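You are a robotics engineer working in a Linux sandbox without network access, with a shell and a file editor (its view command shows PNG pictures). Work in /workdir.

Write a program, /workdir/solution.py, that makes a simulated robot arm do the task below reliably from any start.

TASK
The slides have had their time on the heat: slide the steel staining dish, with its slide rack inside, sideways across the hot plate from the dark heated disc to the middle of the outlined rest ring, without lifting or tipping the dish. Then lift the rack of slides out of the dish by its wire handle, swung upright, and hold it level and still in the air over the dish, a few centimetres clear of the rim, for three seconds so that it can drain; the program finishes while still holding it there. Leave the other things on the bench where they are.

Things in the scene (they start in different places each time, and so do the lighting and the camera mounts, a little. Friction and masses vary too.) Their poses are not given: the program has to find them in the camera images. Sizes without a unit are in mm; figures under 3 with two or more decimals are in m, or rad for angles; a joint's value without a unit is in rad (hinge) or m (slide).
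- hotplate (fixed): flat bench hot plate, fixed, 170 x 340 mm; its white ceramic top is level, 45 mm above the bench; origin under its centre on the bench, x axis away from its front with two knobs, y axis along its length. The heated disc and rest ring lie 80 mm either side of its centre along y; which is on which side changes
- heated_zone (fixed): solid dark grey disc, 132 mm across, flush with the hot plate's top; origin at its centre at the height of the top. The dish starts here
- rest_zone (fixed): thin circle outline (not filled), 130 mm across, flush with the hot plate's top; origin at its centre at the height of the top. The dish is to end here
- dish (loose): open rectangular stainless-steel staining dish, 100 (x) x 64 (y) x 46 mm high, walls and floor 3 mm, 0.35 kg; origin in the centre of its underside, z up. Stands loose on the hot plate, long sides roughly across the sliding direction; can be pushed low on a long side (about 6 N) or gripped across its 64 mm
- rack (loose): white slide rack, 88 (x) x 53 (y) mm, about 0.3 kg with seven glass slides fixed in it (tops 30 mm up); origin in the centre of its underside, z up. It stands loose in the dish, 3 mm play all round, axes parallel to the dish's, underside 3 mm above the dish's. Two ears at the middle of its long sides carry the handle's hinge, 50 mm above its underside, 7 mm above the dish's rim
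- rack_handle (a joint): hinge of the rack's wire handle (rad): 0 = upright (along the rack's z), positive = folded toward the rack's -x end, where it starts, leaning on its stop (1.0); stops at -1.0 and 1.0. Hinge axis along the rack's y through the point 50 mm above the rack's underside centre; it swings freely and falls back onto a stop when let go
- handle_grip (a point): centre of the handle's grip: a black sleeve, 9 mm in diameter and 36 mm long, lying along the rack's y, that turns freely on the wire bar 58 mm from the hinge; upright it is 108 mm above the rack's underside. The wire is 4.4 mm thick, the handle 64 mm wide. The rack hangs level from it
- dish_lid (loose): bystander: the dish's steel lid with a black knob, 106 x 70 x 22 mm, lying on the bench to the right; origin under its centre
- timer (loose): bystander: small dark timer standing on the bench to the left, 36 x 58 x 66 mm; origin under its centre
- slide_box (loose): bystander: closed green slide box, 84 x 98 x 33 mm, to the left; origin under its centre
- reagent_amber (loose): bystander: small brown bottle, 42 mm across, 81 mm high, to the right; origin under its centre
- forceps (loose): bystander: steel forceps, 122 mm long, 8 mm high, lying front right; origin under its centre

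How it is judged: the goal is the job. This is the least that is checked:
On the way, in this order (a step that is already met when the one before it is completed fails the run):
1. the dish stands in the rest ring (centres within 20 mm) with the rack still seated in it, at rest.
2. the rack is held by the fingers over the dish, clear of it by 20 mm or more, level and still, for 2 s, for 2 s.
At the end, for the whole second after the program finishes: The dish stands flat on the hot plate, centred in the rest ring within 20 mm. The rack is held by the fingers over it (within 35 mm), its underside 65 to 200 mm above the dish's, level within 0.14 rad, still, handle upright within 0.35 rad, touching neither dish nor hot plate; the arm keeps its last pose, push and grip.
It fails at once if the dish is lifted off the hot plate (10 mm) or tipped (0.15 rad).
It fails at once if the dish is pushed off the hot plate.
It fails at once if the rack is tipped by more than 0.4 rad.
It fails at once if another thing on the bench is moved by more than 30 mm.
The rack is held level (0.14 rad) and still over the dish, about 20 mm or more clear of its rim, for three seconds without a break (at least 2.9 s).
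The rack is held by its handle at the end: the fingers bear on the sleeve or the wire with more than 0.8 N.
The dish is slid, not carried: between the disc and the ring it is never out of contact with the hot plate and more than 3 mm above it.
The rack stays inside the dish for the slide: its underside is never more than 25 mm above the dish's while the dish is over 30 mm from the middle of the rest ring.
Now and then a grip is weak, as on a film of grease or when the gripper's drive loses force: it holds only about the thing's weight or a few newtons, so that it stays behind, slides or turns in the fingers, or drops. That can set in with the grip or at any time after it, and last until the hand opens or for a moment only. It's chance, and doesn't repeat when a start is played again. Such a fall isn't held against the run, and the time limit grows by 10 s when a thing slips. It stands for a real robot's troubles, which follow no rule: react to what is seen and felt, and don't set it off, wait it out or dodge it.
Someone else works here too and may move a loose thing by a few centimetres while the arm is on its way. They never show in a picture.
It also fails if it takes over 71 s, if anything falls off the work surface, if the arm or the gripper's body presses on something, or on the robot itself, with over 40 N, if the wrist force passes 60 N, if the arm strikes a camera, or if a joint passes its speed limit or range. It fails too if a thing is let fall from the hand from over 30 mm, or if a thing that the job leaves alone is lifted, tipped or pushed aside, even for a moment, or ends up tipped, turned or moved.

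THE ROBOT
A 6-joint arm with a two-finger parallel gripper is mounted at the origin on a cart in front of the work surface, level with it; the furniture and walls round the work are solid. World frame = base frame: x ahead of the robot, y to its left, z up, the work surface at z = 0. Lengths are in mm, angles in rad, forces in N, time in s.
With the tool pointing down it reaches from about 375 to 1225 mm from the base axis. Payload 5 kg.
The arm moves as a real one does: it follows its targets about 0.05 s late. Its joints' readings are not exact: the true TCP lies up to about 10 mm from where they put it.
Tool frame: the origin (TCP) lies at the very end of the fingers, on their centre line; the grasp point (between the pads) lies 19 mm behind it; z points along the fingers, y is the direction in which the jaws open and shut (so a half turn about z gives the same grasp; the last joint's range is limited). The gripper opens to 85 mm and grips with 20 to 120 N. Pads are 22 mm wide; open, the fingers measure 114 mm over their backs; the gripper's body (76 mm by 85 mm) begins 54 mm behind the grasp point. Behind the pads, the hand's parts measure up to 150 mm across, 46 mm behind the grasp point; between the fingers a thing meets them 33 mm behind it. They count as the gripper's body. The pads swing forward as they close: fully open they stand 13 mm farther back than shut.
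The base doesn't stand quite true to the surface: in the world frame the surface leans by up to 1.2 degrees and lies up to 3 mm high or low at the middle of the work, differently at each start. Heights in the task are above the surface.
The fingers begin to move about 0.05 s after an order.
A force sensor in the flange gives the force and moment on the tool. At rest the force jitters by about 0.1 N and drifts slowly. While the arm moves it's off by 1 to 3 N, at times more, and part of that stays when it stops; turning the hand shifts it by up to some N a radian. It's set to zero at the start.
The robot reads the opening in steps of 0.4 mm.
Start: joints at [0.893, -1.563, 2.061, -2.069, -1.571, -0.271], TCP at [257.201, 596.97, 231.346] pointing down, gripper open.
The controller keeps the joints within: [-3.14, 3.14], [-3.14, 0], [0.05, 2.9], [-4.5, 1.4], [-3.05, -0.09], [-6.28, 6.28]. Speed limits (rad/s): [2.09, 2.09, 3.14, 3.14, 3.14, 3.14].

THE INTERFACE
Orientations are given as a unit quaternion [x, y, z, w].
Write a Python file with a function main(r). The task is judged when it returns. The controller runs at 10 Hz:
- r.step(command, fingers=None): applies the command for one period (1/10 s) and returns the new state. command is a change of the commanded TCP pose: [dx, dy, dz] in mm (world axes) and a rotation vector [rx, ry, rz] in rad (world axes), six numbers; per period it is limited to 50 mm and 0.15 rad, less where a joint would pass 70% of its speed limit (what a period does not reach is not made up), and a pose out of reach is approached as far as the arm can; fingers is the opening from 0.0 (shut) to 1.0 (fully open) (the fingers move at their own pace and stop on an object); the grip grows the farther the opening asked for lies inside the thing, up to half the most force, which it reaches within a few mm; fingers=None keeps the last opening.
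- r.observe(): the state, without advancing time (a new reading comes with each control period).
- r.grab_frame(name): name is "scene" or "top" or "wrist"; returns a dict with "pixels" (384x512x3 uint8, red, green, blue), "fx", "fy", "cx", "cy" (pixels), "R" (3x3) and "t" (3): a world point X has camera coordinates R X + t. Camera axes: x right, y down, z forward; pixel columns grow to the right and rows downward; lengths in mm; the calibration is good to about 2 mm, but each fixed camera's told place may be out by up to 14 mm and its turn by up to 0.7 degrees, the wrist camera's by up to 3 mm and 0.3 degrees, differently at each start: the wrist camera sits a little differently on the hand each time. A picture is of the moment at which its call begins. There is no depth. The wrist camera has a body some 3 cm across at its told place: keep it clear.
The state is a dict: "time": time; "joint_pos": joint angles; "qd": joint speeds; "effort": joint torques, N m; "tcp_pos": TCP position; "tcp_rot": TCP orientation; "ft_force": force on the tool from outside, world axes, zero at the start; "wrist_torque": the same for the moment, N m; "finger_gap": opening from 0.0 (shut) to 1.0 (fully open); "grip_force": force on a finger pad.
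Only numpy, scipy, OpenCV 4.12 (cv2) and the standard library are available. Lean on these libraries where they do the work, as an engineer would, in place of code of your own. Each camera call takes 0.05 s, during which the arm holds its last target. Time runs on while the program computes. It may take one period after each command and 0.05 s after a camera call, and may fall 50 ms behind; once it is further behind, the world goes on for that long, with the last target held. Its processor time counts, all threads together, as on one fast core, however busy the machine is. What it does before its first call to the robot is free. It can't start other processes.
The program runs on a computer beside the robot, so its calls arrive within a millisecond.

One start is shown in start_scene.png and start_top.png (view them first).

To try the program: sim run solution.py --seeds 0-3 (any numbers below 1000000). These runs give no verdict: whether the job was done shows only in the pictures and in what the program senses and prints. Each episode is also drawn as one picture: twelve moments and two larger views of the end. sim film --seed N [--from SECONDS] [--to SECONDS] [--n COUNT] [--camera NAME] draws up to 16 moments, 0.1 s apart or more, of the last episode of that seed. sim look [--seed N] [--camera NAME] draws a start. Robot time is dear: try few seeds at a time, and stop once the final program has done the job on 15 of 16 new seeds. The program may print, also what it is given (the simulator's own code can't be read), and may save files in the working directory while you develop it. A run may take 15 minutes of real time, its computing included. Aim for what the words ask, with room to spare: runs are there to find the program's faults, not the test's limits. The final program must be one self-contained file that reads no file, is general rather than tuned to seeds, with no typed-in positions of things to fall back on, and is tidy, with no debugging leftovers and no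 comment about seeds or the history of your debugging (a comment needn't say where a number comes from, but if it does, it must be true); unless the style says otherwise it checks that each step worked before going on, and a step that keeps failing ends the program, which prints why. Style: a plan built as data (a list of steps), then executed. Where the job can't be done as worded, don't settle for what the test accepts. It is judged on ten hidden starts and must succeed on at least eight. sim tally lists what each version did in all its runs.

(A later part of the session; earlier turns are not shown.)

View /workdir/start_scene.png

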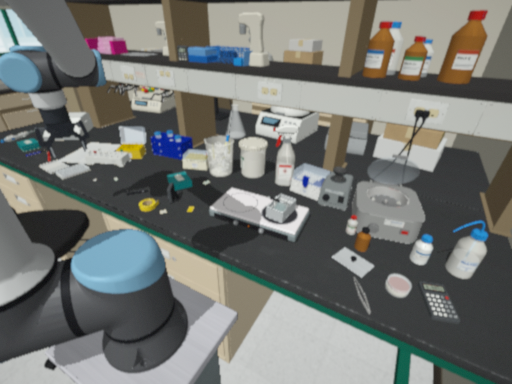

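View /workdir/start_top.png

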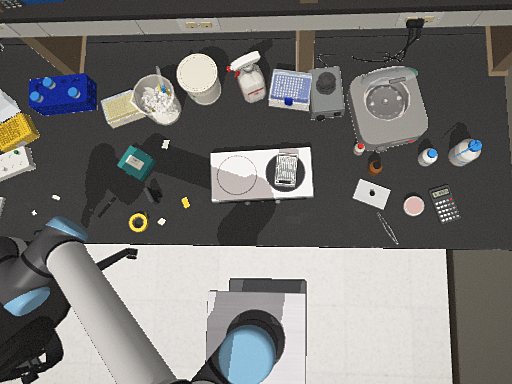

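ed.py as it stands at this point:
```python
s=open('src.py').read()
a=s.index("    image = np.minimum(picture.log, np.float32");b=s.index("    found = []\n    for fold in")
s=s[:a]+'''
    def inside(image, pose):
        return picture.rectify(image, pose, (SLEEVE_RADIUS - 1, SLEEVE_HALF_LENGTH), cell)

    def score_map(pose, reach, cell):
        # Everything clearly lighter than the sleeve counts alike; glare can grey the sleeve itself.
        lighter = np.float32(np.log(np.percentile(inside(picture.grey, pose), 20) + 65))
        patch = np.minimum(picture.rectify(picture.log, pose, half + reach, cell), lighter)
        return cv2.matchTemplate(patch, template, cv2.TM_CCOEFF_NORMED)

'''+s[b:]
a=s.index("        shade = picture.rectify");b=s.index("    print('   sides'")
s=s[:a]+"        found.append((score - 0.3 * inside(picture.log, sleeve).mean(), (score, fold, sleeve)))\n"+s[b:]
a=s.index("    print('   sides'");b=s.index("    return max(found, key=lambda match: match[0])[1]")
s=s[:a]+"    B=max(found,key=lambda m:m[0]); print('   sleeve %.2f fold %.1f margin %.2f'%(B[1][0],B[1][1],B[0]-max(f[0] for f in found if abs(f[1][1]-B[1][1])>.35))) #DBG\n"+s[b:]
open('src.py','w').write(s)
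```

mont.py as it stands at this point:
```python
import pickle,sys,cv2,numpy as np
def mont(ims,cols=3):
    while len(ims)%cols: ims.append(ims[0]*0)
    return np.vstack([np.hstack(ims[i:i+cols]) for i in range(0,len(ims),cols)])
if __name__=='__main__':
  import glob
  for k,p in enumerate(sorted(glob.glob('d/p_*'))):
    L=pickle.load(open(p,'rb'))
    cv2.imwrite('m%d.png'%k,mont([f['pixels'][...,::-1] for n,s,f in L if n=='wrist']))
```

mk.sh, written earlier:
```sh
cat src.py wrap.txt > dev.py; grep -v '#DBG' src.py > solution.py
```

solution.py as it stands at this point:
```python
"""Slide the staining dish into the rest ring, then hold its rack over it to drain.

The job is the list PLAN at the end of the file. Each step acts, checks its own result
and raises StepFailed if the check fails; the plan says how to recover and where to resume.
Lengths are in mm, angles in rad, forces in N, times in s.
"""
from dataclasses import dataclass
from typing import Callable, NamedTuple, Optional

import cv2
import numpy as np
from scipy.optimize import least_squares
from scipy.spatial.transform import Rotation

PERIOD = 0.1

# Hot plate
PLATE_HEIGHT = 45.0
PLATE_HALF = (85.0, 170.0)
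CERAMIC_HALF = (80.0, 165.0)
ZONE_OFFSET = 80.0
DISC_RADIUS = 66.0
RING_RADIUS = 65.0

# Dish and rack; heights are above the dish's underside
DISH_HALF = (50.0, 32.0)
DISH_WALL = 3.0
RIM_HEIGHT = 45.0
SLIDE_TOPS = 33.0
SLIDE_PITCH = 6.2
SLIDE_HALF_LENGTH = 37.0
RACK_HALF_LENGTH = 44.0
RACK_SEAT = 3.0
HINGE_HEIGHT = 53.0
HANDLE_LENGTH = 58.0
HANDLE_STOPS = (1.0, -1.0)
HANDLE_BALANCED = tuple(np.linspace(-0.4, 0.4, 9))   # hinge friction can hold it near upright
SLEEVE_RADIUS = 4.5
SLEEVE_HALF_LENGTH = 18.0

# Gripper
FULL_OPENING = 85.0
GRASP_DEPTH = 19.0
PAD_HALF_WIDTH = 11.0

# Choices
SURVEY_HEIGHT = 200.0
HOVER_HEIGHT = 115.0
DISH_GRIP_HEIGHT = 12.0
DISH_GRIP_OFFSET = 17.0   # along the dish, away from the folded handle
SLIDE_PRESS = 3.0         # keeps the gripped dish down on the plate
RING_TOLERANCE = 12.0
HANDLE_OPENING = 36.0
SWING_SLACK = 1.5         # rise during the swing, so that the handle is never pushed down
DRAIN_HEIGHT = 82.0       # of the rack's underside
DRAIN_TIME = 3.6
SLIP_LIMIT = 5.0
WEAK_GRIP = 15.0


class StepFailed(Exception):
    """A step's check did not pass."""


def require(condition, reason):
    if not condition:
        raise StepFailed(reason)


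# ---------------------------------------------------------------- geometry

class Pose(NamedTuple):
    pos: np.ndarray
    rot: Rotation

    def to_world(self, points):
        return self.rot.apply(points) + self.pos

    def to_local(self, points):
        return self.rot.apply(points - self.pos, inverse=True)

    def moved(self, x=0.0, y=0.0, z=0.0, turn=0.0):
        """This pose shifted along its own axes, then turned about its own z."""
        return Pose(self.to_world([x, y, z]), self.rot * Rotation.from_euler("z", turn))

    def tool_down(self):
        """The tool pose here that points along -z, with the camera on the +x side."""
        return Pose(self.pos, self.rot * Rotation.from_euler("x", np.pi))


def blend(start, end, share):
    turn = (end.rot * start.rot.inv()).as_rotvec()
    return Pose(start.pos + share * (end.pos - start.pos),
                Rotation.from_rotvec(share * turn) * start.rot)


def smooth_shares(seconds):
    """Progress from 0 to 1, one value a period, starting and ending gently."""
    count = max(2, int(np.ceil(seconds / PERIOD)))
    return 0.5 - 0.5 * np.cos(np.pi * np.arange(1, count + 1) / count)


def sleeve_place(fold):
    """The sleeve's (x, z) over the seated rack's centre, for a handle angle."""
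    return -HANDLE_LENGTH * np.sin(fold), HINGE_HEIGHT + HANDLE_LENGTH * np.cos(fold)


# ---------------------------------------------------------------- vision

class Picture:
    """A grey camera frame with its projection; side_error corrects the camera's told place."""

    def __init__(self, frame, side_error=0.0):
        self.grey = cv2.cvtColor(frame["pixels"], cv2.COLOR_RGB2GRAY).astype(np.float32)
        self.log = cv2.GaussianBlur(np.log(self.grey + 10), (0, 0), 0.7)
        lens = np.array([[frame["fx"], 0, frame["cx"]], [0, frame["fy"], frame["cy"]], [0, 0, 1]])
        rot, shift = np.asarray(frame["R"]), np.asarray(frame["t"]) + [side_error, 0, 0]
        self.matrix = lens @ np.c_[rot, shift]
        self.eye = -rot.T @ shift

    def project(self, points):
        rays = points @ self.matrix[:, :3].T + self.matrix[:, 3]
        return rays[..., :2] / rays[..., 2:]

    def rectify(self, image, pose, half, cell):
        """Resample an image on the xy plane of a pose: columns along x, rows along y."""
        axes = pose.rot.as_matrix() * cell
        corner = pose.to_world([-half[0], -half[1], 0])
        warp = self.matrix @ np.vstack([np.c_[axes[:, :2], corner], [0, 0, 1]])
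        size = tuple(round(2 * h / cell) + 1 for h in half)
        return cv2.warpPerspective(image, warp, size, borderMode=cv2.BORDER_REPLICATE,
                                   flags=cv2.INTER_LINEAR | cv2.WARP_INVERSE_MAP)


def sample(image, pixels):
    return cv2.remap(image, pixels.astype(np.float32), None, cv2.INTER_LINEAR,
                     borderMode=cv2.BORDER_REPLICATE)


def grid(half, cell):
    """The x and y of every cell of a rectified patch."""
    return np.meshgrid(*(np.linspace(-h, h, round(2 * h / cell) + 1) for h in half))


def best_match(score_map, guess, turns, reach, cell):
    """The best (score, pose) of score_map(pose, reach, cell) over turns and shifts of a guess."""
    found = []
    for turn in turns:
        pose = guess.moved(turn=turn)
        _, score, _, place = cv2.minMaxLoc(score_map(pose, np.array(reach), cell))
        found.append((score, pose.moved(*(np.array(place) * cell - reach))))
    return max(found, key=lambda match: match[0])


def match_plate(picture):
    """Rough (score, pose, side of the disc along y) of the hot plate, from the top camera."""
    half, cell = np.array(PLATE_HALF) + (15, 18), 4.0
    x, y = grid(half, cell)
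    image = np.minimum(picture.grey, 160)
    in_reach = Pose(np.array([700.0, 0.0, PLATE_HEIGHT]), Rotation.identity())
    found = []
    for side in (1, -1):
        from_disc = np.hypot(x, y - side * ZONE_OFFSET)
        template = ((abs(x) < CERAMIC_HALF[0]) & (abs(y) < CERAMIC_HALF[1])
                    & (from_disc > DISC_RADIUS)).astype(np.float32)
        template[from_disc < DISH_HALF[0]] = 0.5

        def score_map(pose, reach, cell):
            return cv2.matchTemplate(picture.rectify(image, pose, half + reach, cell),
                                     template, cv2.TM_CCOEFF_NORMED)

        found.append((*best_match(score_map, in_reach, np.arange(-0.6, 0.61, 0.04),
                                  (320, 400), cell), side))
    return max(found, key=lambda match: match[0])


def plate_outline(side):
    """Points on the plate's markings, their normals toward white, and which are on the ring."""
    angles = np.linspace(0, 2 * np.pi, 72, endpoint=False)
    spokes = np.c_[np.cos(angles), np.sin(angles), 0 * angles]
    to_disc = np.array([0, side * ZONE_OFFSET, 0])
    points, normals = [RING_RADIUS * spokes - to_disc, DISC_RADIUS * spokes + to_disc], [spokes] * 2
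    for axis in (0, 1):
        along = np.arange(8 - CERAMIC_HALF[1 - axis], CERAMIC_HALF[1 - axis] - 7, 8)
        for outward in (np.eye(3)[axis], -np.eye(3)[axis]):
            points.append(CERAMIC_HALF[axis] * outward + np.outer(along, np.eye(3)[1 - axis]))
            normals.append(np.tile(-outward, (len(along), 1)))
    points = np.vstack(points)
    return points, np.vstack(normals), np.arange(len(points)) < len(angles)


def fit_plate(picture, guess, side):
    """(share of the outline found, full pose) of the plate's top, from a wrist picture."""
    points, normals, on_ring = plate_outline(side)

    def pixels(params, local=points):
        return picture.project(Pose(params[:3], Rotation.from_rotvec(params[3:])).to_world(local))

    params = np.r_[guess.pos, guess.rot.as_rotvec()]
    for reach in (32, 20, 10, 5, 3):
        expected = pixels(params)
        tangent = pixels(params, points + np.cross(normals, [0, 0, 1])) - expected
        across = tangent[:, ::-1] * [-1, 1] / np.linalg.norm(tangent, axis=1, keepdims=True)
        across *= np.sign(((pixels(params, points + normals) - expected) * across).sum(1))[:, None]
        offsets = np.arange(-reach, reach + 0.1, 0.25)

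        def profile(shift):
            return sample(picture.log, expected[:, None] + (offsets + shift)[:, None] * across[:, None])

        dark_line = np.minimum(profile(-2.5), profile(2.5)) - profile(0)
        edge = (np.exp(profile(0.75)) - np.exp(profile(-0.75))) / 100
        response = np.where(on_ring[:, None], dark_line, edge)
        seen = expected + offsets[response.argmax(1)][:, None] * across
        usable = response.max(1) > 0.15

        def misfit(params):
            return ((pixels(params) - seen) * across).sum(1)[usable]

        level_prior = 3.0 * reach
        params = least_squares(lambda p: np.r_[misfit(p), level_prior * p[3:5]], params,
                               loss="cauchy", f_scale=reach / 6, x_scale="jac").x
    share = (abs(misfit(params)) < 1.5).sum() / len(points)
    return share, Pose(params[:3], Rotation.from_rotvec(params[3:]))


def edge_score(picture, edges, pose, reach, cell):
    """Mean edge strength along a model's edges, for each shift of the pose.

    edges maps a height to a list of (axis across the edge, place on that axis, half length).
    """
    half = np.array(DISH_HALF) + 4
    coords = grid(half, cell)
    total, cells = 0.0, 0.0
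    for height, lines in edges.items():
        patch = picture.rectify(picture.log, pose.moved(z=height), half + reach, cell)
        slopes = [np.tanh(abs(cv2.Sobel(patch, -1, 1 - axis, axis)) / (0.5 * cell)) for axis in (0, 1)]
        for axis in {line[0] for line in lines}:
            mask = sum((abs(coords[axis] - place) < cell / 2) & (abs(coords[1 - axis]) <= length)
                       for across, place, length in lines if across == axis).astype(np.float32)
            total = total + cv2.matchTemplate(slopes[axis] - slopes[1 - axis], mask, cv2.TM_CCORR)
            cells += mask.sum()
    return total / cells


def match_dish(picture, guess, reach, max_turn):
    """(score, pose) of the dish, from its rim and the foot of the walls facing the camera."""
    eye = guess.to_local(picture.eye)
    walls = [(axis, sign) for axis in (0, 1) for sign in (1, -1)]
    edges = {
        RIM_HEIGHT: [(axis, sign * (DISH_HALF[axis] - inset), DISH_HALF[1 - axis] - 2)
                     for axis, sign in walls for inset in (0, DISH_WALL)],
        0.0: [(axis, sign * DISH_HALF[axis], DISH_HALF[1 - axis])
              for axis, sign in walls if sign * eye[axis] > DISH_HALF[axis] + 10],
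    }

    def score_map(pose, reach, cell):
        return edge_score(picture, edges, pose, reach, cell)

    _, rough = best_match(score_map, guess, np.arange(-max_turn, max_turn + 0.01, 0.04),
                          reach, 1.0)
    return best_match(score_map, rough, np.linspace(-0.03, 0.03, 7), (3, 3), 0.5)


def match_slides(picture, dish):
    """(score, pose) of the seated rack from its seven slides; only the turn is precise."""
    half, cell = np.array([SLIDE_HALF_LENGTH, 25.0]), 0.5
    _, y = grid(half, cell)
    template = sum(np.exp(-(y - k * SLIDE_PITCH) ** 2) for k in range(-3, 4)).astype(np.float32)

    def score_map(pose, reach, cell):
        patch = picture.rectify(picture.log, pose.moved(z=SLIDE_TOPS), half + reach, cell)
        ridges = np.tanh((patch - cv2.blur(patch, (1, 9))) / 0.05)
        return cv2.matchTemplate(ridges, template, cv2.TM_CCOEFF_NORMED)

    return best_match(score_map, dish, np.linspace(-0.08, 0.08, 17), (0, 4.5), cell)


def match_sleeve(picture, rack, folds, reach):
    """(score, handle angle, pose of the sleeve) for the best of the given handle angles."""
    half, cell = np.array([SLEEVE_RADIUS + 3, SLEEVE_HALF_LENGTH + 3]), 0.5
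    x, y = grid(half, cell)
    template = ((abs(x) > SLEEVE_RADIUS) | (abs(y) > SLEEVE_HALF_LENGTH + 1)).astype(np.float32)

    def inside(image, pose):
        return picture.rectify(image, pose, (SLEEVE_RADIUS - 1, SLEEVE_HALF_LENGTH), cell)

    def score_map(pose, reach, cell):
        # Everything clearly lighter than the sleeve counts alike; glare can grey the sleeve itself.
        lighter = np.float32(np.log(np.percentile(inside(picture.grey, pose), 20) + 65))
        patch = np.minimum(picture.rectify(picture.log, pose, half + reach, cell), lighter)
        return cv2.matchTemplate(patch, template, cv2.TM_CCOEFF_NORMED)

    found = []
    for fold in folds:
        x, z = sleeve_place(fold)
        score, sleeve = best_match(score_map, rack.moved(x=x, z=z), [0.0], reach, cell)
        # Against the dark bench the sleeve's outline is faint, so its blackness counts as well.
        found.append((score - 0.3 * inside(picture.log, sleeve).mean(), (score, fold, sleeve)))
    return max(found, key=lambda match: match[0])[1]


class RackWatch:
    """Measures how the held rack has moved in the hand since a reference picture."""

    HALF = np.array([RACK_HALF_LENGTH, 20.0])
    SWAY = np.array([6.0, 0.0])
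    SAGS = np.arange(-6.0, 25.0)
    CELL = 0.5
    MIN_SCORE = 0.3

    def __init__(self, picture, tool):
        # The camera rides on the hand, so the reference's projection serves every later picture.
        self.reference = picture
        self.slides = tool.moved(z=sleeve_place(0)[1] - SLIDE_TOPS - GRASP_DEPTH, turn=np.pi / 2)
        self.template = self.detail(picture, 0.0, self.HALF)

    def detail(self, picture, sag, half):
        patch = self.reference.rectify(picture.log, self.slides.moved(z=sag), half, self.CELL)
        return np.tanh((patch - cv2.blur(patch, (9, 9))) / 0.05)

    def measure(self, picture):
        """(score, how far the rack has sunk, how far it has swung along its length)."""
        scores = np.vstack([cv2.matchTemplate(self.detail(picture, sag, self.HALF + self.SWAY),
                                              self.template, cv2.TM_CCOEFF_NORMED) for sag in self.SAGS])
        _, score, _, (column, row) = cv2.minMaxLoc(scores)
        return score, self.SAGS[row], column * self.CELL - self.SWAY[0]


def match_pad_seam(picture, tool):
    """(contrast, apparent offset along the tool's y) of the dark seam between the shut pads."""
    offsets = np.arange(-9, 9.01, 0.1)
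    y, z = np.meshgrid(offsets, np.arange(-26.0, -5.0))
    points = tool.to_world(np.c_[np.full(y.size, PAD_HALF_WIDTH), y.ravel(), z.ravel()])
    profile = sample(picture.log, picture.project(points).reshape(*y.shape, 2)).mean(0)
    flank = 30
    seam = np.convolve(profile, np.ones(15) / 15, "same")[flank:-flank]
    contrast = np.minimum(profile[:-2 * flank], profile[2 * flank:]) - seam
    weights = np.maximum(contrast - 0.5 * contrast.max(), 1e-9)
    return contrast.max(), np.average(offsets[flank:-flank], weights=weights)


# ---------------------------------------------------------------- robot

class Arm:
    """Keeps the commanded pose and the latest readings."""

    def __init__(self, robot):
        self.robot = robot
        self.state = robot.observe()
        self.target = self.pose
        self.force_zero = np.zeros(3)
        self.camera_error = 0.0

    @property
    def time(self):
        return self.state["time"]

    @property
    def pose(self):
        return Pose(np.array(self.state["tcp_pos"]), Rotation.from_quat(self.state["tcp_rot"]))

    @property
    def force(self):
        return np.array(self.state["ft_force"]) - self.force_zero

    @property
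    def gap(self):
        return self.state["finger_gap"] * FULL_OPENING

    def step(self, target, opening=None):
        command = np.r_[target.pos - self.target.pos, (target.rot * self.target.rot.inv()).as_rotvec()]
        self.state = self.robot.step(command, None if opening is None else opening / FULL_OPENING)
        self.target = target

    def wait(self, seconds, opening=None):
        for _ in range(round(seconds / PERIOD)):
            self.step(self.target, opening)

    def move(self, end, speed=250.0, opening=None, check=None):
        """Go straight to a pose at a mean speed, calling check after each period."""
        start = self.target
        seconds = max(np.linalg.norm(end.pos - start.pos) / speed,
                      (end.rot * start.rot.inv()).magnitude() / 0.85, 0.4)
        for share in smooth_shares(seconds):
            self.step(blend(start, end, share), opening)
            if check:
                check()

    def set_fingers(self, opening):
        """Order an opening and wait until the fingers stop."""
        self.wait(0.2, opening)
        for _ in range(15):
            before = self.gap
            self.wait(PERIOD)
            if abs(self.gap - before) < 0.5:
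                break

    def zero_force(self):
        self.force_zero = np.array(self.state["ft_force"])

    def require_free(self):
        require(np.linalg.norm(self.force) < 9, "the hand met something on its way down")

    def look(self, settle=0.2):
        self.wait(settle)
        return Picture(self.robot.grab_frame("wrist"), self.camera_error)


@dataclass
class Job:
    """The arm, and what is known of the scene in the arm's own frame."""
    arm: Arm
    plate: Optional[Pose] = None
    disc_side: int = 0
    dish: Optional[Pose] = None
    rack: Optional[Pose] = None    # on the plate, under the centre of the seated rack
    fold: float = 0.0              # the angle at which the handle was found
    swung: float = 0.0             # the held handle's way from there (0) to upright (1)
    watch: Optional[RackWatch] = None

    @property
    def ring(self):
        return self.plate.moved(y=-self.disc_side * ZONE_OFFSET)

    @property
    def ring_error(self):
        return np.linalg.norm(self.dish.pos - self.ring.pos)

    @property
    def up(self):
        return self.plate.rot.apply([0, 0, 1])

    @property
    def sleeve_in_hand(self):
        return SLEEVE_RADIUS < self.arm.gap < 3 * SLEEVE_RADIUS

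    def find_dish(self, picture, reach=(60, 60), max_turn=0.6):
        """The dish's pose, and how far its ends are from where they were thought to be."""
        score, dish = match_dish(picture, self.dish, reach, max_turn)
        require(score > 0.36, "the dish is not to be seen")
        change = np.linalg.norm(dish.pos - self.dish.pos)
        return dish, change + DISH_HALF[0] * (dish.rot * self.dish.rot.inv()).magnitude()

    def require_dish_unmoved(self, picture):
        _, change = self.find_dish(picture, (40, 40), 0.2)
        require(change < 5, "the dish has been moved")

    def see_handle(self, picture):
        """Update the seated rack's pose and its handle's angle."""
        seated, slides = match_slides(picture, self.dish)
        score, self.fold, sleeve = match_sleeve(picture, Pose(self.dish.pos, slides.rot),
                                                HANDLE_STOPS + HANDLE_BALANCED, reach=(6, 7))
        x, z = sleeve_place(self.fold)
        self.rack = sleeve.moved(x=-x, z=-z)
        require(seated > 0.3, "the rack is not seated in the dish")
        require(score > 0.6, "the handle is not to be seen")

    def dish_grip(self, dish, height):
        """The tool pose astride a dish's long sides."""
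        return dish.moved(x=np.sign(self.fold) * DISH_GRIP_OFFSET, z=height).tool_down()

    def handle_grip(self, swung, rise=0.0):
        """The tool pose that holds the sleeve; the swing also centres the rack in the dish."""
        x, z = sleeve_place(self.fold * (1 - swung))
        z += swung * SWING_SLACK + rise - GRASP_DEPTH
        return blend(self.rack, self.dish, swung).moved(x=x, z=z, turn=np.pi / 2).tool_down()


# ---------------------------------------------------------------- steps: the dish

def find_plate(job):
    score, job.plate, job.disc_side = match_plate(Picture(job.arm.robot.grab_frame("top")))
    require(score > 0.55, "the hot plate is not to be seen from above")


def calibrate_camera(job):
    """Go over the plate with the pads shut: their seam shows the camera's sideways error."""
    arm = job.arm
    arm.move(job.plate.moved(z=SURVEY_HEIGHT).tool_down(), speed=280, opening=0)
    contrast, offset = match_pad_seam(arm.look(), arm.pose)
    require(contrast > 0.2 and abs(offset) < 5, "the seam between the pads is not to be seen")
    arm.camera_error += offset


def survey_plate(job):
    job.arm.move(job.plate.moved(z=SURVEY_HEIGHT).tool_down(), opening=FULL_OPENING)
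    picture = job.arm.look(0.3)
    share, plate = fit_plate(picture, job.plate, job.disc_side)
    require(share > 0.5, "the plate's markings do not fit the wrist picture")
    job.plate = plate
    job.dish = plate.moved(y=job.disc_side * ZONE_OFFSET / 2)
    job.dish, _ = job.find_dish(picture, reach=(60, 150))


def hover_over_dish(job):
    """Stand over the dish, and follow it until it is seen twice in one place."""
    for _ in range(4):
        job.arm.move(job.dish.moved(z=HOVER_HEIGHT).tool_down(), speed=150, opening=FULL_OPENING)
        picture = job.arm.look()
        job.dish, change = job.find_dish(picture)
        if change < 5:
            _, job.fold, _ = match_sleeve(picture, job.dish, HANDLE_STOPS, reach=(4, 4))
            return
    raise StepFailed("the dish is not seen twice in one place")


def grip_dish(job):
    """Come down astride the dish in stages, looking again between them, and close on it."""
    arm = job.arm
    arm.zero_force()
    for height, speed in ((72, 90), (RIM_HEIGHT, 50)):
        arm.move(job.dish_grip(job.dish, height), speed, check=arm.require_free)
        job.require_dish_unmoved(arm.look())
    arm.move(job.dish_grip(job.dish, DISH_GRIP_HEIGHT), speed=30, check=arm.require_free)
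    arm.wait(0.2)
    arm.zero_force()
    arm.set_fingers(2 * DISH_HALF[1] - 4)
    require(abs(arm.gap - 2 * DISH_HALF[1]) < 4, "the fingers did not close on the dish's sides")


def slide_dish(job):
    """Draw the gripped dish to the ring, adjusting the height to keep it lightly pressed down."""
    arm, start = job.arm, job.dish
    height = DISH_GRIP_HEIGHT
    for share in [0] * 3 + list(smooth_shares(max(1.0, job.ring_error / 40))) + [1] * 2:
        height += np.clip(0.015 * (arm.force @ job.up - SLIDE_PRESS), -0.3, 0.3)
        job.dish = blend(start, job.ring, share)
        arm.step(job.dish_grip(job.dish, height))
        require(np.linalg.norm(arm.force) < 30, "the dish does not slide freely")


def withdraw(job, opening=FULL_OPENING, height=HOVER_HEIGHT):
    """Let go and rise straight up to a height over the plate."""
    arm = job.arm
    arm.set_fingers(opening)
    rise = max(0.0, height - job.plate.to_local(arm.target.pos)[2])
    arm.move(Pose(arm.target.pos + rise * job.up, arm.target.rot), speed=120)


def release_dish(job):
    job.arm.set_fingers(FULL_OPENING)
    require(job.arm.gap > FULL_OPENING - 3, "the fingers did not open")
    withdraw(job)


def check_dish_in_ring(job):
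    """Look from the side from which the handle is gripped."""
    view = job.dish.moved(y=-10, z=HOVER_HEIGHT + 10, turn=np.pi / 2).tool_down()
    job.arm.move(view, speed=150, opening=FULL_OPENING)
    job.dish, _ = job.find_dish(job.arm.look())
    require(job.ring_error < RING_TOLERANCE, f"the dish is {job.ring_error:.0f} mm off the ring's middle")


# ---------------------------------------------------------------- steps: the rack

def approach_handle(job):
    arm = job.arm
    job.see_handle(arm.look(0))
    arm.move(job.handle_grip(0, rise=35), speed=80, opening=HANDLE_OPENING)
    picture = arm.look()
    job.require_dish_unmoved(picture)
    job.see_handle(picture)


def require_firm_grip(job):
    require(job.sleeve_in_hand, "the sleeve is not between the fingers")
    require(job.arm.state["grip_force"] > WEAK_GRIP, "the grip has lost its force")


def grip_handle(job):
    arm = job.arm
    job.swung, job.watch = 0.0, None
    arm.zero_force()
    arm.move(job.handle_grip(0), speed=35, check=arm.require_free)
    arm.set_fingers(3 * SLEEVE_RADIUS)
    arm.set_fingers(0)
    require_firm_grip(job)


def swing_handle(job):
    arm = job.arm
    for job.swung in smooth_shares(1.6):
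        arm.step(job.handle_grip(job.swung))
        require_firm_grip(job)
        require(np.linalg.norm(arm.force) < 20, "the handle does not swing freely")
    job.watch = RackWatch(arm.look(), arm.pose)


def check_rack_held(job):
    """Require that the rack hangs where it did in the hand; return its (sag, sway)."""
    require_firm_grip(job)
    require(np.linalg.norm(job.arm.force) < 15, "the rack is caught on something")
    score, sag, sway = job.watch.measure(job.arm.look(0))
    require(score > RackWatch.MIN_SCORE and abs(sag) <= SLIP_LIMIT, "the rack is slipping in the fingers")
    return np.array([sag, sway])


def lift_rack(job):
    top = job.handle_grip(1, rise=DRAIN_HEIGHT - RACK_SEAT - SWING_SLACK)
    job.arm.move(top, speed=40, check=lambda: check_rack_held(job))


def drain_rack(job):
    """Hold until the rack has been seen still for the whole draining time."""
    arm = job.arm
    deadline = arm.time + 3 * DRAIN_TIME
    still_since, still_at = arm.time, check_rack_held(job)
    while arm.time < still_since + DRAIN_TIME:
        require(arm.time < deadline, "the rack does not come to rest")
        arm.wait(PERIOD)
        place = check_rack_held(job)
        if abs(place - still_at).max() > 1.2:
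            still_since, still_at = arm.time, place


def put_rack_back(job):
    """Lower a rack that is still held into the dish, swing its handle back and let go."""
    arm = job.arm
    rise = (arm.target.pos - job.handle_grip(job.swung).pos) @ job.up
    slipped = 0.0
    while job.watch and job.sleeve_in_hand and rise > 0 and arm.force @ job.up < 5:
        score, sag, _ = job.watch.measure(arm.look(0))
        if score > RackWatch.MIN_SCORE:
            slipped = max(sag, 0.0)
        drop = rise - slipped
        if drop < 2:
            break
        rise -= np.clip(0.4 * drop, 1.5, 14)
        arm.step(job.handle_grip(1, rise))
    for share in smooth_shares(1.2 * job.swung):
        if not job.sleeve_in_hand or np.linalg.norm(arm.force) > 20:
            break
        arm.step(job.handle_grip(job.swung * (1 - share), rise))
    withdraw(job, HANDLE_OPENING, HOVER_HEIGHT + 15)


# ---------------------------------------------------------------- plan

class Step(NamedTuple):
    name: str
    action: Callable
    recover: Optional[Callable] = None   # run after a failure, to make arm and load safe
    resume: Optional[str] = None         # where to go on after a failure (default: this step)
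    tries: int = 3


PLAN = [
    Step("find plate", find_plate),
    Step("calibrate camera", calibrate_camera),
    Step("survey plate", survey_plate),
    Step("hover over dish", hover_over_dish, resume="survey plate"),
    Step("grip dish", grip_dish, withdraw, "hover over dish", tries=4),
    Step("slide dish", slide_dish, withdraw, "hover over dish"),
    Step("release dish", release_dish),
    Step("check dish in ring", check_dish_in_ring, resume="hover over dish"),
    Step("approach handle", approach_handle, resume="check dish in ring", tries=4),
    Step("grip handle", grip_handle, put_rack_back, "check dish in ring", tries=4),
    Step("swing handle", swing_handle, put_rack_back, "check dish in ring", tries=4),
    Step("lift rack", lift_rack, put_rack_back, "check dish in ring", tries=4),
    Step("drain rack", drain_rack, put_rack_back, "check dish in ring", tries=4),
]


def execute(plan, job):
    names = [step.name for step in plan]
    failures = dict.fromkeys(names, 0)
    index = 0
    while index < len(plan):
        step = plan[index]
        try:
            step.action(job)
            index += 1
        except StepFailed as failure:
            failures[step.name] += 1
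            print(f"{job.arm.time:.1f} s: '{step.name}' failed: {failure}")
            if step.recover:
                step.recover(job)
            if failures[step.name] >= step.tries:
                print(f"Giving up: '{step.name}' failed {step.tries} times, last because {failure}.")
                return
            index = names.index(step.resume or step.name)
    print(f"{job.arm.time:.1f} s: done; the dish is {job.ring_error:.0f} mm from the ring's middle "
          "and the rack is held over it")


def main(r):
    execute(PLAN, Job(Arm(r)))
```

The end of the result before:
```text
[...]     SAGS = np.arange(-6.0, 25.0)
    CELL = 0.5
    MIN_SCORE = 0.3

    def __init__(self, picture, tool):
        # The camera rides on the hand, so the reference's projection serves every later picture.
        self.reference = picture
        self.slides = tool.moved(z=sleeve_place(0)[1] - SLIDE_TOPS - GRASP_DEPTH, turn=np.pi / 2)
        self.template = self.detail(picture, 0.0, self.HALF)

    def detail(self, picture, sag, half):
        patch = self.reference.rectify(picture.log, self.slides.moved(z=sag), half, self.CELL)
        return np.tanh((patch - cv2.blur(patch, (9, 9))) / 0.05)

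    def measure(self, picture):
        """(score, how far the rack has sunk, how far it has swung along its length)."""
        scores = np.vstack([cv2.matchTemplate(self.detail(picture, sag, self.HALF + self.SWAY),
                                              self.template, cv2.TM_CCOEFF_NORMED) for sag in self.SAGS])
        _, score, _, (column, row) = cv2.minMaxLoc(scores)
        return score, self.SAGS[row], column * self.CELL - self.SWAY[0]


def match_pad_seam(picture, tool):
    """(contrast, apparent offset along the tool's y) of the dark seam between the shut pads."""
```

```bash
cd /workdir; cat > ed.py <<'E'
s=open('src.py').read()
def rep(a,b):
    global s
    assert s.count(a)==1,(a,s.count(a)); s=s.replace(a,b)
rep("def see_handle(self, picture):","def see_handle(self, picture, min_score):")
rep('score > 0.6, "the handle','score > min_score, "the handle')
rep("job.see_handle(arm.look(0))","job.see_handle(arm.look(0), min_score=0.35)")
rep("job.see_handle(picture)","job.see_handle(picture, min_score=0.6)")
rep("def approach_handle(job):\n",'def approach_handle(job):\n    """Find the sleeve roughly, stand over it and measure it again from close by."""\n')
rep("    in_reach = Pose(np.array([700.0, 0.0, PLATE_HEIGHT]), Rotation.identity())\n","    search_middle = Pose(np.array([700.0, 0.0, PLATE_HEIGHT]), Rotation.identity())\n    search_half = (320, 400)\n")
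rep("in_reach, np.arange(-0.6, 0.61, 0.04),\n                                  (320, 400), cell)","search_middle, np.arange(-0.6, 0.61, 0.04),\n                                  search_half, cell)")
rep("0.04),\n                          reach, 1.0)","0.04), reach, 1.0)")
open('src.py','w').write(s)
E
python3 ed.py; sh mk.sh; sed -n '345,$p' solution.py; sim run solution.py --seeds 100-107
```

```text
    """Keeps the commanded pose and the latest readings."""

    def __init__(self, robot):
        self.robot = robot
        self.state = robot.observe()
        self.target = self.pose
        self.force_zero = np.zeros(3)
        self.camera_error = 0.0

    @property
    def time(self):
        return self.state["time"]

    @property
    def pose(self):
        return Pose(np.array(self.state["tcp_pos"]), Rotation.from_quat(self.state["tcp_rot"]))

    @property
    def force(self):
        return np.array(self.state["ft_force"]) - self.force_zero

    @property
    def gap(self):
        return self.state["finger_gap"] * FULL_OPENING

    def step(self, target, opening=None):
        command = np.r_[target.pos - self.target.pos, (target.rot * self.target.rot.inv()).as_rotvec()]
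        self.state = self.robot.step(command, None if opening is None else opening / FULL_OPENING)
        self.target = target

    def wait(self, seconds, opening=None):
        for _ in range(round(seconds / PERIOD)):
            self.step(self.target, opening)

    def move(self, end, speed=250.0, opening=None, check=None):
        """Go straight to a pose at a mean speed, calling check after each period."""
        start = self.target
        seconds = max(np.linalg.norm(end.pos - start.pos) / speed,
                      (end.rot * start.rot.inv()).magnitude() / 0.85, 0.4)
        for share in smooth_shares(seconds):
            self.step(blend(start, end, share), opening)
            if check:
                check()

    def set_fingers(self, opening):
        """Order an opening and wait until the fingers stop."""
        self.wait(0.2, opening)
        for _ in range(15):
            before = self.gap
            self.wait(PERIOD)
            if abs(self.gap - before) < 0.5:
                break

    def zero_force(self):
        self.force_zero = np.array(self.state["ft_force"])

    def require_free(self):
        require(np.linalg.norm(self.force) < 9, "the hand met something on its way down")

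    def look(self, settle=0.2):
        self.wait(settle)
        return Picture(self.robot.grab_frame("wrist"), self.camera_error)


@dataclass
class Job:
    """The arm, and what is known of the scene in the arm's own frame."""
    arm: Arm
    plate: Optional[Pose] = None
    disc_side: int = 0
    dish: Optional[Pose] = None
    rack: Optional[Pose] = None    # on the plate, under the centre of the seated rack
    fold: float = 0.0              # the angle at which the handle was found
    swung: float = 0.0             # the held handle's way from there (0) to upright (1)
    watch: Optional[RackWatch] = None

    @property
    def ring(self):
        return self.plate.moved(y=-self.disc_side * ZONE_OFFSET)

    @property
    def ring_error(self):
        return np.linalg.norm(self.dish.pos - self.ring.pos)

    @property
    def up(self):
        return self.plate.rot.apply([0, 0, 1])

    @property
    def sleeve_in_hand(self):
        return SLEEVE_RADIUS < self.arm.gap < 3 * SLEEVE_RADIUS

    def find_dish(self, picture, reach=(60, 60), max_turn=0.6):
        """The dish's pose, and how far its ends are from where they were thought to be."""
        score, dish = match_dish(picture, self.dish, reach, max_turn)
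        require(score > 0.36, "the dish is not to be seen")
        change = np.linalg.norm(dish.pos - self.dish.pos)
        return dish, change + DISH_HALF[0] * (dish.rot * self.dish.rot.inv()).magnitude()

    def require_dish_unmoved(self, picture):
        _, change = self.find_dish(picture, (40, 40), 0.2)
        require(change < 5, "the dish has been moved")

    def see_handle(self, picture, min_score):
        """Update the seated rack's pose and its handle's angle."""
        seated, slides = match_slides(picture, self.dish)
        score, self.fold, sleeve = match_sleeve(picture, Pose(self.dish.pos, slides.rot),
                                                HANDLE_STOPS + HANDLE_BALANCED, reach=(6, 7))
        x, z = sleeve_place(self.fold)
        self.rack = sleeve.moved(x=-x, z=-z)
        require(seated > 0.3, "the rack is not seated in the dish")
        require(score > min_score, "the handle is not to be seen")

    def dish_grip(self, dish, height):
        """The tool pose astride a dish's long sides."""
        return dish.moved(x=np.sign(self.fold) * DISH_GRIP_OFFSET, z=height).tool_down()

    def handle_grip(self, swung, rise=0.0):
        """The tool pose that holds the sleeve; the swing also centres the rack in the dish."""
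        x, z = sleeve_place(self.fold * (1 - swung))
        z += swung * SWING_SLACK + rise - GRASP_DEPTH
        return blend(self.rack, self.dish, swung).moved(x=x, z=z, turn=np.pi / 2).tool_down()


# ---------------------------------------------------------------- steps: the dish

def find_plate(job):
    score, job.plate, job.disc_side = match_plate(Picture(job.arm.robot.grab_frame("top")))
    require(score > 0.55, "the hot plate is not to be seen from above")


def calibrate_camera(job):
    """Go over the plate with the pads shut: their seam shows the camera's sideways error."""
    arm = job.arm
    arm.move(job.plate.moved(z=SURVEY_HEIGHT).tool_down(), speed=280, opening=0)
    contrast, offset = match_pad_seam(arm.look(), arm.pose)
    require(contrast > 0.2 and abs(offset) < 5, "the seam between the pads is not to be seen")
    arm.camera_error += offset


def survey_plate(job):
    job.arm.move(job.plate.moved(z=SURVEY_HEIGHT).tool_down(), opening=FULL_OPENING)
    picture = job.arm.look(0.3)
    share, plate = fit_plate(picture, job.plate, job.disc_side)
    require(share > 0.5, "the plate's markings do not fit the wrist picture")
    job.plate = plate
    job.dish = plate.moved(y=job.disc_side * ZONE_OFFSET / 2)
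    job.dish, _ = job.find_dish(picture, reach=(60, 150))


def hover_over_dish(job):
    """Stand over the dish, and follow it until it is seen twice in one place."""
    for _ in range(4):
        job.arm.move(job.dish.moved(z=HOVER_HEIGHT).tool_down(), speed=150, opening=FULL_OPENING)
        picture = job.arm.look()
        job.dish, change = job.find_dish(picture)
        if change < 5:
            _, job.fold, _ = match_sleeve(picture, job.dish, HANDLE_STOPS, reach=(4, 4))
            return
    raise StepFailed("the dish is not seen twice in one place")


def grip_dish(job):
    """Come down astride the dish in stages, looking again between them, and close on it."""
    arm = job.arm
    arm.zero_force()
    for height, speed in ((72, 90), (RIM_HEIGHT, 50)):
        arm.move(job.dish_grip(job.dish, height), speed, check=arm.require_free)
        job.require_dish_unmoved(arm.look())
    arm.move(job.dish_grip(job.dish, DISH_GRIP_HEIGHT), speed=30, check=arm.require_free)
    arm.wait(0.2)
    arm.zero_force()
    arm.set_fingers(2 * DISH_HALF[1] - 4)
    require(abs(arm.gap - 2 * DISH_HALF[1]) < 4, "the fingers did not close on the dish's sides")


def slide_dish(job):
    """Draw the gripped dish to the ring, adjusting the height to keep it lightly pressed down."""
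    arm, start = job.arm, job.dish
    height = DISH_GRIP_HEIGHT
    for share in [0] * 3 + list(smooth_shares(max(1.0, job.ring_error / 40))) + [1] * 2:
        height += np.clip(0.015 * (arm.force @ job.up - SLIDE_PRESS), -0.3, 0.3)
        job.dish = blend(start, job.ring, share)
        arm.step(job.dish_grip(job.dish, height))
        require(np.linalg.norm(arm.force) < 30, "the dish does not slide freely")


def withdraw(job, opening=FULL_OPENING, height=HOVER_HEIGHT):
    """Let go and rise straight up to a height over the plate."""
    arm = job.arm
    arm.set_fingers(opening)
    rise = max(0.0, height - job.plate.to_local(arm.target.pos)[2])
    arm.move(Pose(arm.target.pos + rise * job.up, arm.target.rot), speed=120)


def release_dish(job):
    job.arm.set_fingers(FULL_OPENING)
    require(job.arm.gap > FULL_OPENING - 3, "the fingers did not open")
    withdraw(job)


def check_dish_in_ring(job):
    """Look from the side from which the handle is gripped."""
    view = job.dish.moved(y=-10, z=HOVER_HEIGHT + 10, turn=np.pi / 2).tool_down()
    job.arm.move(view, speed=150, opening=FULL_OPENING)
    job.dish, _ = job.find_dish(job.arm.look())
    require(job.ring_error < RING_TOLERANCE, f"the dish is {job.ring_error:.0f} mm off the ring's middle")


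# ---------------------------------------------------------------- steps: the rack

def approach_handle(job):
    """Find the sleeve roughly, stand over it and measure it again from close by."""
    arm = job.arm
    job.see_handle(arm.look(0), min_score=0.35)
    arm.move(job.handle_grip(0, rise=35), speed=80, opening=HANDLE_OPENING)
    picture = arm.look()
    job.require_dish_unmoved(picture)
    job.see_handle(picture, min_score=0.6)


def require_firm_grip(job):
    require(job.sleeve_in_hand, "the sleeve is not between the fingers")
    require(job.arm.state["grip_force"] > WEAK_GRIP, "the grip has lost its force")


def grip_handle(job):
    arm = job.arm
    job.swung, job.watch = 0.0, None
    arm.zero_force()
    arm.move(job.handle_grip(0), speed=35, check=arm.require_free)
    arm.set_fingers(3 * SLEEVE_RADIUS)
    arm.set_fingers(0)
    require_firm_grip(job)


def swing_handle(job):
    arm = job.arm
    for job.swung in smooth_shares(1.6):
        arm.step(job.handle_grip(job.swung))
        require_firm_grip(job)
        require(np.linalg.norm(arm.force) < 20, "the handle does not swing freely")
    job.watch = RackWatch(arm.look(), arm.pose)


def check_rack_held(job):
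    """Require that the rack hangs where it did in the hand; return its (sag, sway)."""
    require_firm_grip(job)
    require(np.linalg.norm(job.arm.force) < 15, "the rack is caught on something")
    score, sag, sway = job.watch.measure(job.arm.look(0))
    require(score > RackWatch.MIN_SCORE and abs(sag) <= SLIP_LIMIT, "the rack is slipping in the fingers")
    return np.array([sag, sway])


def lift_rack(job):
    top = job.handle_grip(1, rise=DRAIN_HEIGHT - RACK_SEAT - SWING_SLACK)
    job.arm.move(top, speed=40, check=lambda: check_rack_held(job))


def drain_rack(job):
    """Hold until the rack has been seen still for the whole draining time."""
    arm = job.arm
    deadline = arm.time + 3 * DRAIN_TIME
    still_since, still_at = arm.time, check_rack_held(job)
    while arm.time < still_since + DRAIN_TIME:
        require(arm.time < deadline, "the rack does not come to rest")
        arm.wait(PERIOD)
        place = check_rack_held(job)
        if abs(place - still_at).max() > 1.2:
            still_since, still_at = arm.time, place


def put_rack_back(job):
    """Lower a rack that is still held into the dish, swing its handle back and let go."""
    arm = job.arm
    rise = (arm.target.pos - job.handle_grip(job.swung).pos) @ job.up
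    slipped = 0.0
    while job.watch and job.sleeve_in_hand and rise > 0 and arm.force @ job.up < 5:
        score, sag, _ = job.watch.measure(arm.look(0))
        if score > RackWatch.MIN_SCORE:
            slipped = max(sag, 0.0)
        drop = rise - slipped
        if drop < 2:
            break
        rise -= np.clip(0.4 * drop, 1.5, 14)
        arm.step(job.handle_grip(1, rise))
    for share in smooth_shares(1.2 * job.swung):
        if not job.sleeve_in_hand or np.linalg.norm(arm.force) > 20:
            break
        arm.step(job.handle_grip(job.swung * (1 - share), rise))
    withdraw(job, HANDLE_OPENING, HOVER_HEIGHT + 15)


# ---------------------------------------------------------------- plan

class Step(NamedTuple):
    name: str
    action: Callable
    recover: Optional[Callable] = None   # run after a failure, to make arm and load safe
    resume: Optional[str] = None         # where to go on after a failure (default: this step)
    tries: int = 3


PLAN = [
    Step("find plate", find_plate),
    Step("calibrate camera", calibrate_camera),
    Step("survey plate", survey_plate),
    Step("hover over dish", hover_over_dish, resume="survey plate"),
    Step("grip dish", grip_dish, withdraw, "hover over dish", tries=4),
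    Step("slide dish", slide_dish, withdraw, "hover over dish"),
    Step("release dish", release_dish),
    Step("check dish in ring", check_dish_in_ring, resume="hover over dish"),
    Step("approach handle", approach_handle, resume="check dish in ring", tries=4),
    Step("grip handle", grip_handle, put_rack_back, "check dish in ring", tries=4),
    Step("swing handle", swing_handle, put_rack_back, "check dish in ring", tries=4),
    Step("lift rack", lift_rack, put_rack_back, "check dish in ring", tries=4),
    Step("drain rack", drain_rack, put_rack_back, "check dish in ring", tries=4),
]


def execute(plan, job):
    names = [step.name for step in plan]
    failures = dict.fromkeys(names, 0)
    index = 0
    while index < len(plan):
        step = plan[index]
        try:
            step.action(job)
            index += 1
        except StepFailed as failure:
            failures[step.name] += 1
            print(f"{job.arm.time:.1f} s: '{step.name}' failed: {failure}")
            if step.recover:
                step.recover(job)
            if failures[step.name] >= step.tries:
                print(f"Giving up: '{step.name}' failed {step.tries} times, last because {failure}.")
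                return
            index = names.index(step.resume or step.name)
    print(f"{job.arm.time:.1f} s: done; the dish is {job.ring_error:.0f} mm from the ring's middle "
          "and the rack is held over it")


def main(r):
    execute(PLAN, Job(Arm(r)))
seed 100: ran (28.72 s, 0.28 s of it while the program computed)
  peaks (forces smoothed over 0.04 s; joint_speed as a share of its limit): {'wrist_N': 10.48, 'joint_speed': 0.42}
  printed:
    27.4 s: done; the dish is 4 mm from the ring's middle and the rack is held over it
seed 101: ran (29.67 s, 0.32 s of it while the program computed)
  peaks (forces smoothed over 0.04 s; joint_speed as a share of its limit): {'wrist_N': 10.35, 'joint_speed': 0.45}
  printed:
    28.3 s: done; the dish is 3 mm from the ring's middle and the rack is held over it
seed 102: ran (28.97 s, 0.33 s of it while the program computed)
  peaks (forces smoothed over 0.04 s; joint_speed as a share of its limit): {'wrist_N': 9.4, 'joint_speed': 0.43}
  printed:
    27.6 s: done; the dish is 0 mm from the ring's middle and the rack is held over it
seed 103: ran (29.11 s, 0.26 s of it while the program computed)
  peaks (forces smoothed over 0.04 s; joint_speed as a share of its limit): {'wrist_N': 10.49, 'joint_speed': 0.44}
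  printed:
    27.8 s: done; the dish is 3 mm from the ring's middle and the rack is held over it
seed 104: ran (29.65 s, 0.35 s of it while the program computed)
  peaks (forces smoothed over 0.04 s; joint_speed as a share of its limit): {'wrist_N': 9.91, 'joint_speed': 0.42}
  printed:
    28.3 s: done; the dish is 3 mm from the ring's middle and the rack is held over it
seed 105: ran (29.22 s, 0.38 s of it while the program computed)
  peaks (forces smoothed over 0.04 s; joint_speed as a share of its limit): {'wrist_N': 11.54, 'joint_speed': 0.41}
  printed:
    27.9 s: done; the dish is 1 mm from the ring's middle and the rack is held over it
seed 106: ran (29.07 s, 0.22 s of it while the program computed)
  peaks (forces smoothed over 0.04 s; joint_speed as a share of its limit): {'wrist_N': 10.84, 'joint_speed': 0.42}
  printed:
    27.7 s: done; the dish is 0 mm from the ring's middle and the rack is held over it
seed 107: ran (29.72 s, 0.27 s of it while the program computed)
  peaks (forces smoothed over 0.04 s; joint_speed as a share of its limit): {'wrist_N': 9.86, 'joint_speed': 0.45}
  printed:
    28.4 s: done; the dish is 2 mm from the ring's middle and the rack is held over it
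seed 100 drawn, picture: /workdir/pics/film_28_100.png
seed 101 drawn, picture: /workdir/pics/film_28_101.png
seed 102 drawn, picture: /workdir/pics/film_28_102.png
seed 103 drawn, picture: /workdir/pics/film_28_103.png
seed 104 drawn, picture: /workdir/pics/film_28_104.png
seed 105 drawn, picture: /workdir/pics/film_28_105.png
seed 106 drawn, picture: /workdir/pics/film_28_106.png
seed 107 drawn, picture: /workdir/pics/film_28_107.png
8 run
```

```bash
cd /workdir; sim run solution.py --seeds 108-115; python3 - <<'E'
import cv2,glob
from mont import mont
ims=[]
for k in range(100,116):
    i=cv2.imread(sorted(glob.glob('pics/film_*_%d.png'%k))[-1])[675+40:675+400,120:520].copy()
    ims.append(cv2.putText(i,str(k),(5,25),0,.8,(0,0,255),2))
cv2.imwrite('z.png',mont(ims,4))
E
sim film --seed 110 --from 8 --to 29 --n 12 --camera scene; sim tally
```

View /workdir/z.png

```text
seed 108: ran (28.94 s, 0.29 s of it while the program computed)
  peaks (forces smoothed over 0.04 s; joint_speed as a share of its limit): {'wrist_N': 10.3, 'joint_speed': 0.43}
  printed:
    27.6 s: done; the dish is 7 mm from the ring's middle and the rack is held over it
seed 109: ran (29.42 s, 0.37 s of it while the program computed)
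  peaks (forces smoothed over 0.04 s; joint_speed as a share of its limit): {'wrist_N': 10.6, 'joint_speed': 0.42}
  printed:
    28.1 s: done; the dish is 2 mm from the ring's middle and the rack is held over it
seed 110: ran (29.14 s, 0.39 s of it while the program computed)
  peaks (forces smoothed over 0.04 s; joint_speed as a share of its limit): {'wrist_N': 10.08, 'joint_speed': 0.42}
  printed:
    27.8 s: done; the dish is 4 mm from the ring's middle and the rack is held over it
seed 111: ran (29.45 s, 0.3 s of it while the program computed)
  peaks (forces smoothed over 0.04 s; joint_speed as a share of its limit): {'wrist_N': 9.76, 'joint_speed': 0.47}
  printed:
    28.1 s: done; the dish is 2 mm from the ring's middle and the rack is held over it
seed 112: ran (29.15 s, 0.2 s of it while the program computed)
  peaks (forces smoothed over 0.04 s; joint_speed as a share of its limit): {'wrist_N': 11.23, 'joint_speed': 0.46}
  printed:
    27.8 s: done; the dish is 1 mm from the ring's middle and the rack is held over it
seed 113: ran (29.13 s, 0.28 s of it while the program computed)
  peaks (forces smoothed over 0.04 s; joint_speed as a share of its limit): {'wrist_N': 10.3, 'joint_speed': 0.43}
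  printed:
    27.8 s: done; the dish is 5 mm from the ring's middle and the rack is held over it
seed 114: ran (28.92 s, 0.27 s of it while the program computed)
  peaks (forces smoothed over 0.04 s; joint_speed as a share of its limit): {'wrist_N': 10.39, 'joint_speed': 0.46}
  printed:
    27.6 s: done; the dish is 2 mm from the ring's middle and the rack is held over it
seed 115: ran (29.21 s, 0.26 s of it while the program computed)
  peaks (forces smoothed over 0.04 s; joint_speed as a share of its limit): {'wrist_N': 10.45, 'joint_speed': 0.42}
  printed:
    27.9 s: done; the dish is 1 mm from the ring's middle and the rack is held over it
seed 108 drawn, picture: /workdir/pics/film_36_108.png
seed 109 drawn, picture: /workdir/pics/film_36_109.png
seed 110 drawn, picture: /workdir/pics/film_36_110.png
seed 111 drawn, picture: /workdir/pics/film_36_111.png
seed 112 drawn, picture: /workdir/pics/film_36_112.png
seed 113 drawn, picture: /workdir/pics/film_36_113.png
seed 114 drawn, picture: /workdir/pics/film_36_114.png
seed 115 drawn, picture: /workdir/pics/film_36_115.png
8 run
picture: /workdir/pics/part_0_110.png
version 1, probe.py: 1 runs, on seeds 0; peak wrist force 0 N, highest fall 0 mm, largest shift of a thing to be left alone 0 mm
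version 2, probe.py: 4 runs, on seeds 0-3; peak wrist force 1 N, highest fall 0 mm, largest shift of a thing to be left alone 0 mm
version 3, dev.py: 2 runs, on seeds 0,4; peak wrist force 13 N, highest fall 0 mm, largest shift of a thing to be left alone 0 mm
version 4, dev.py: 6 runs, on seeds 5-10; peak wrist force 12 N, highest fall 0 mm, largest shift of a thing to be left alone 0 mm
version 5, inj1.py: 1 runs, on seeds 11; peak wrist force 11 N, highest fall 51 mm, largest shift of a thing to be left alone 0 mm
version 6, inj2.py: 1 runs, on seeds 12; peak wrist force 21 N, highest fall 0 mm, largest shift of a thing to be left alone 0 mm
version 7, inj3.py: 1 runs, on seeds 13; peak wrist force 10 N, highest fall 0 mm, largest shift of a thing to be left alone 0 mm
version 8, inj1.py: 3 runs, on seeds 11,14-15; peak wrist force 11 N, highest fall 59 mm, largest shift of a thing to be left alone 0 mm
version 9, inj4.py: 1 runs, on seeds 14; peak wrist force 10 N, highest fall 0 mm, largest shift of a thing to be left alone 0 mm
version 10, solution.py as it stands: 16 runs, on seeds 100-115; peak wrist force 12 N, highest fall 0 mm, largest shift of a thing to be left alone 0 mm
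```

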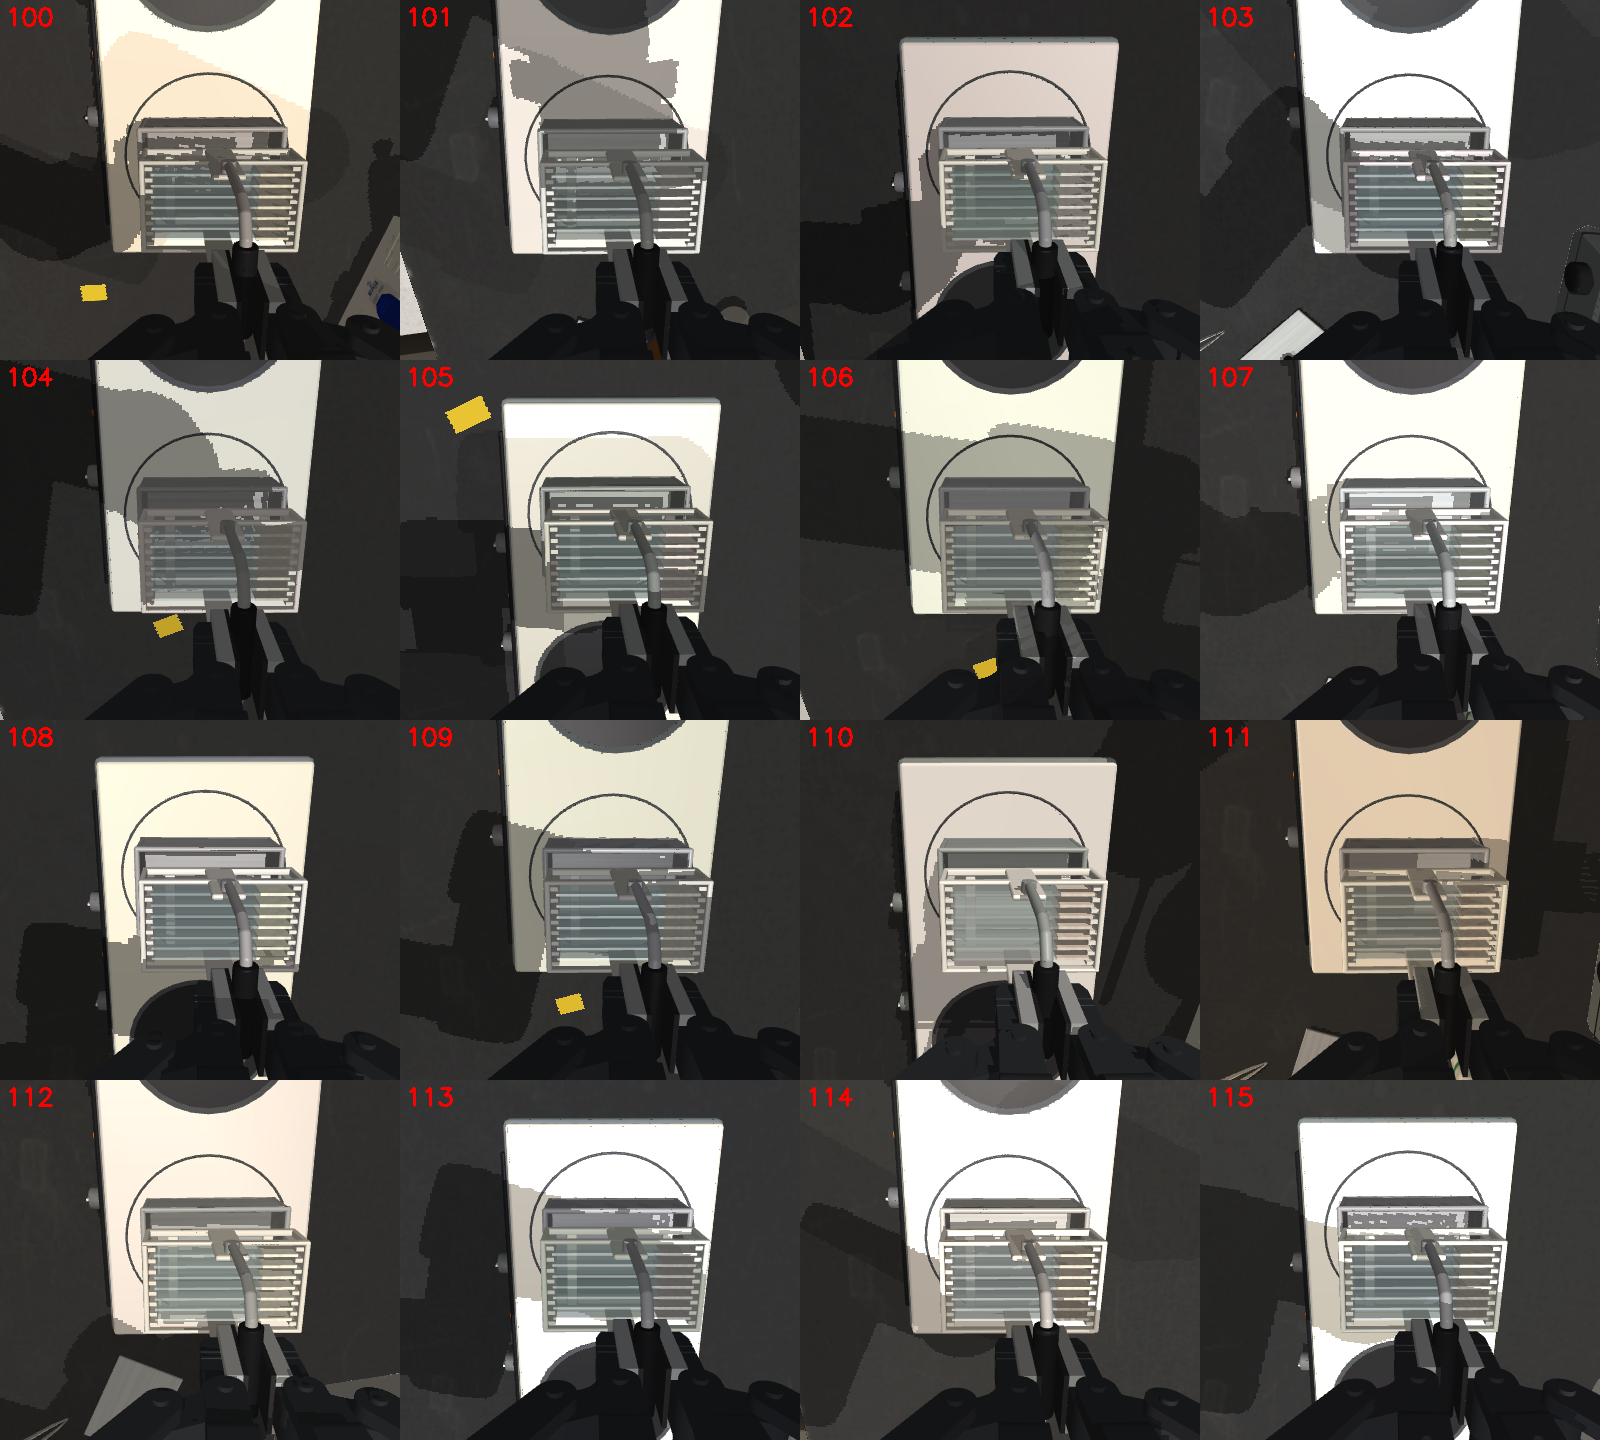

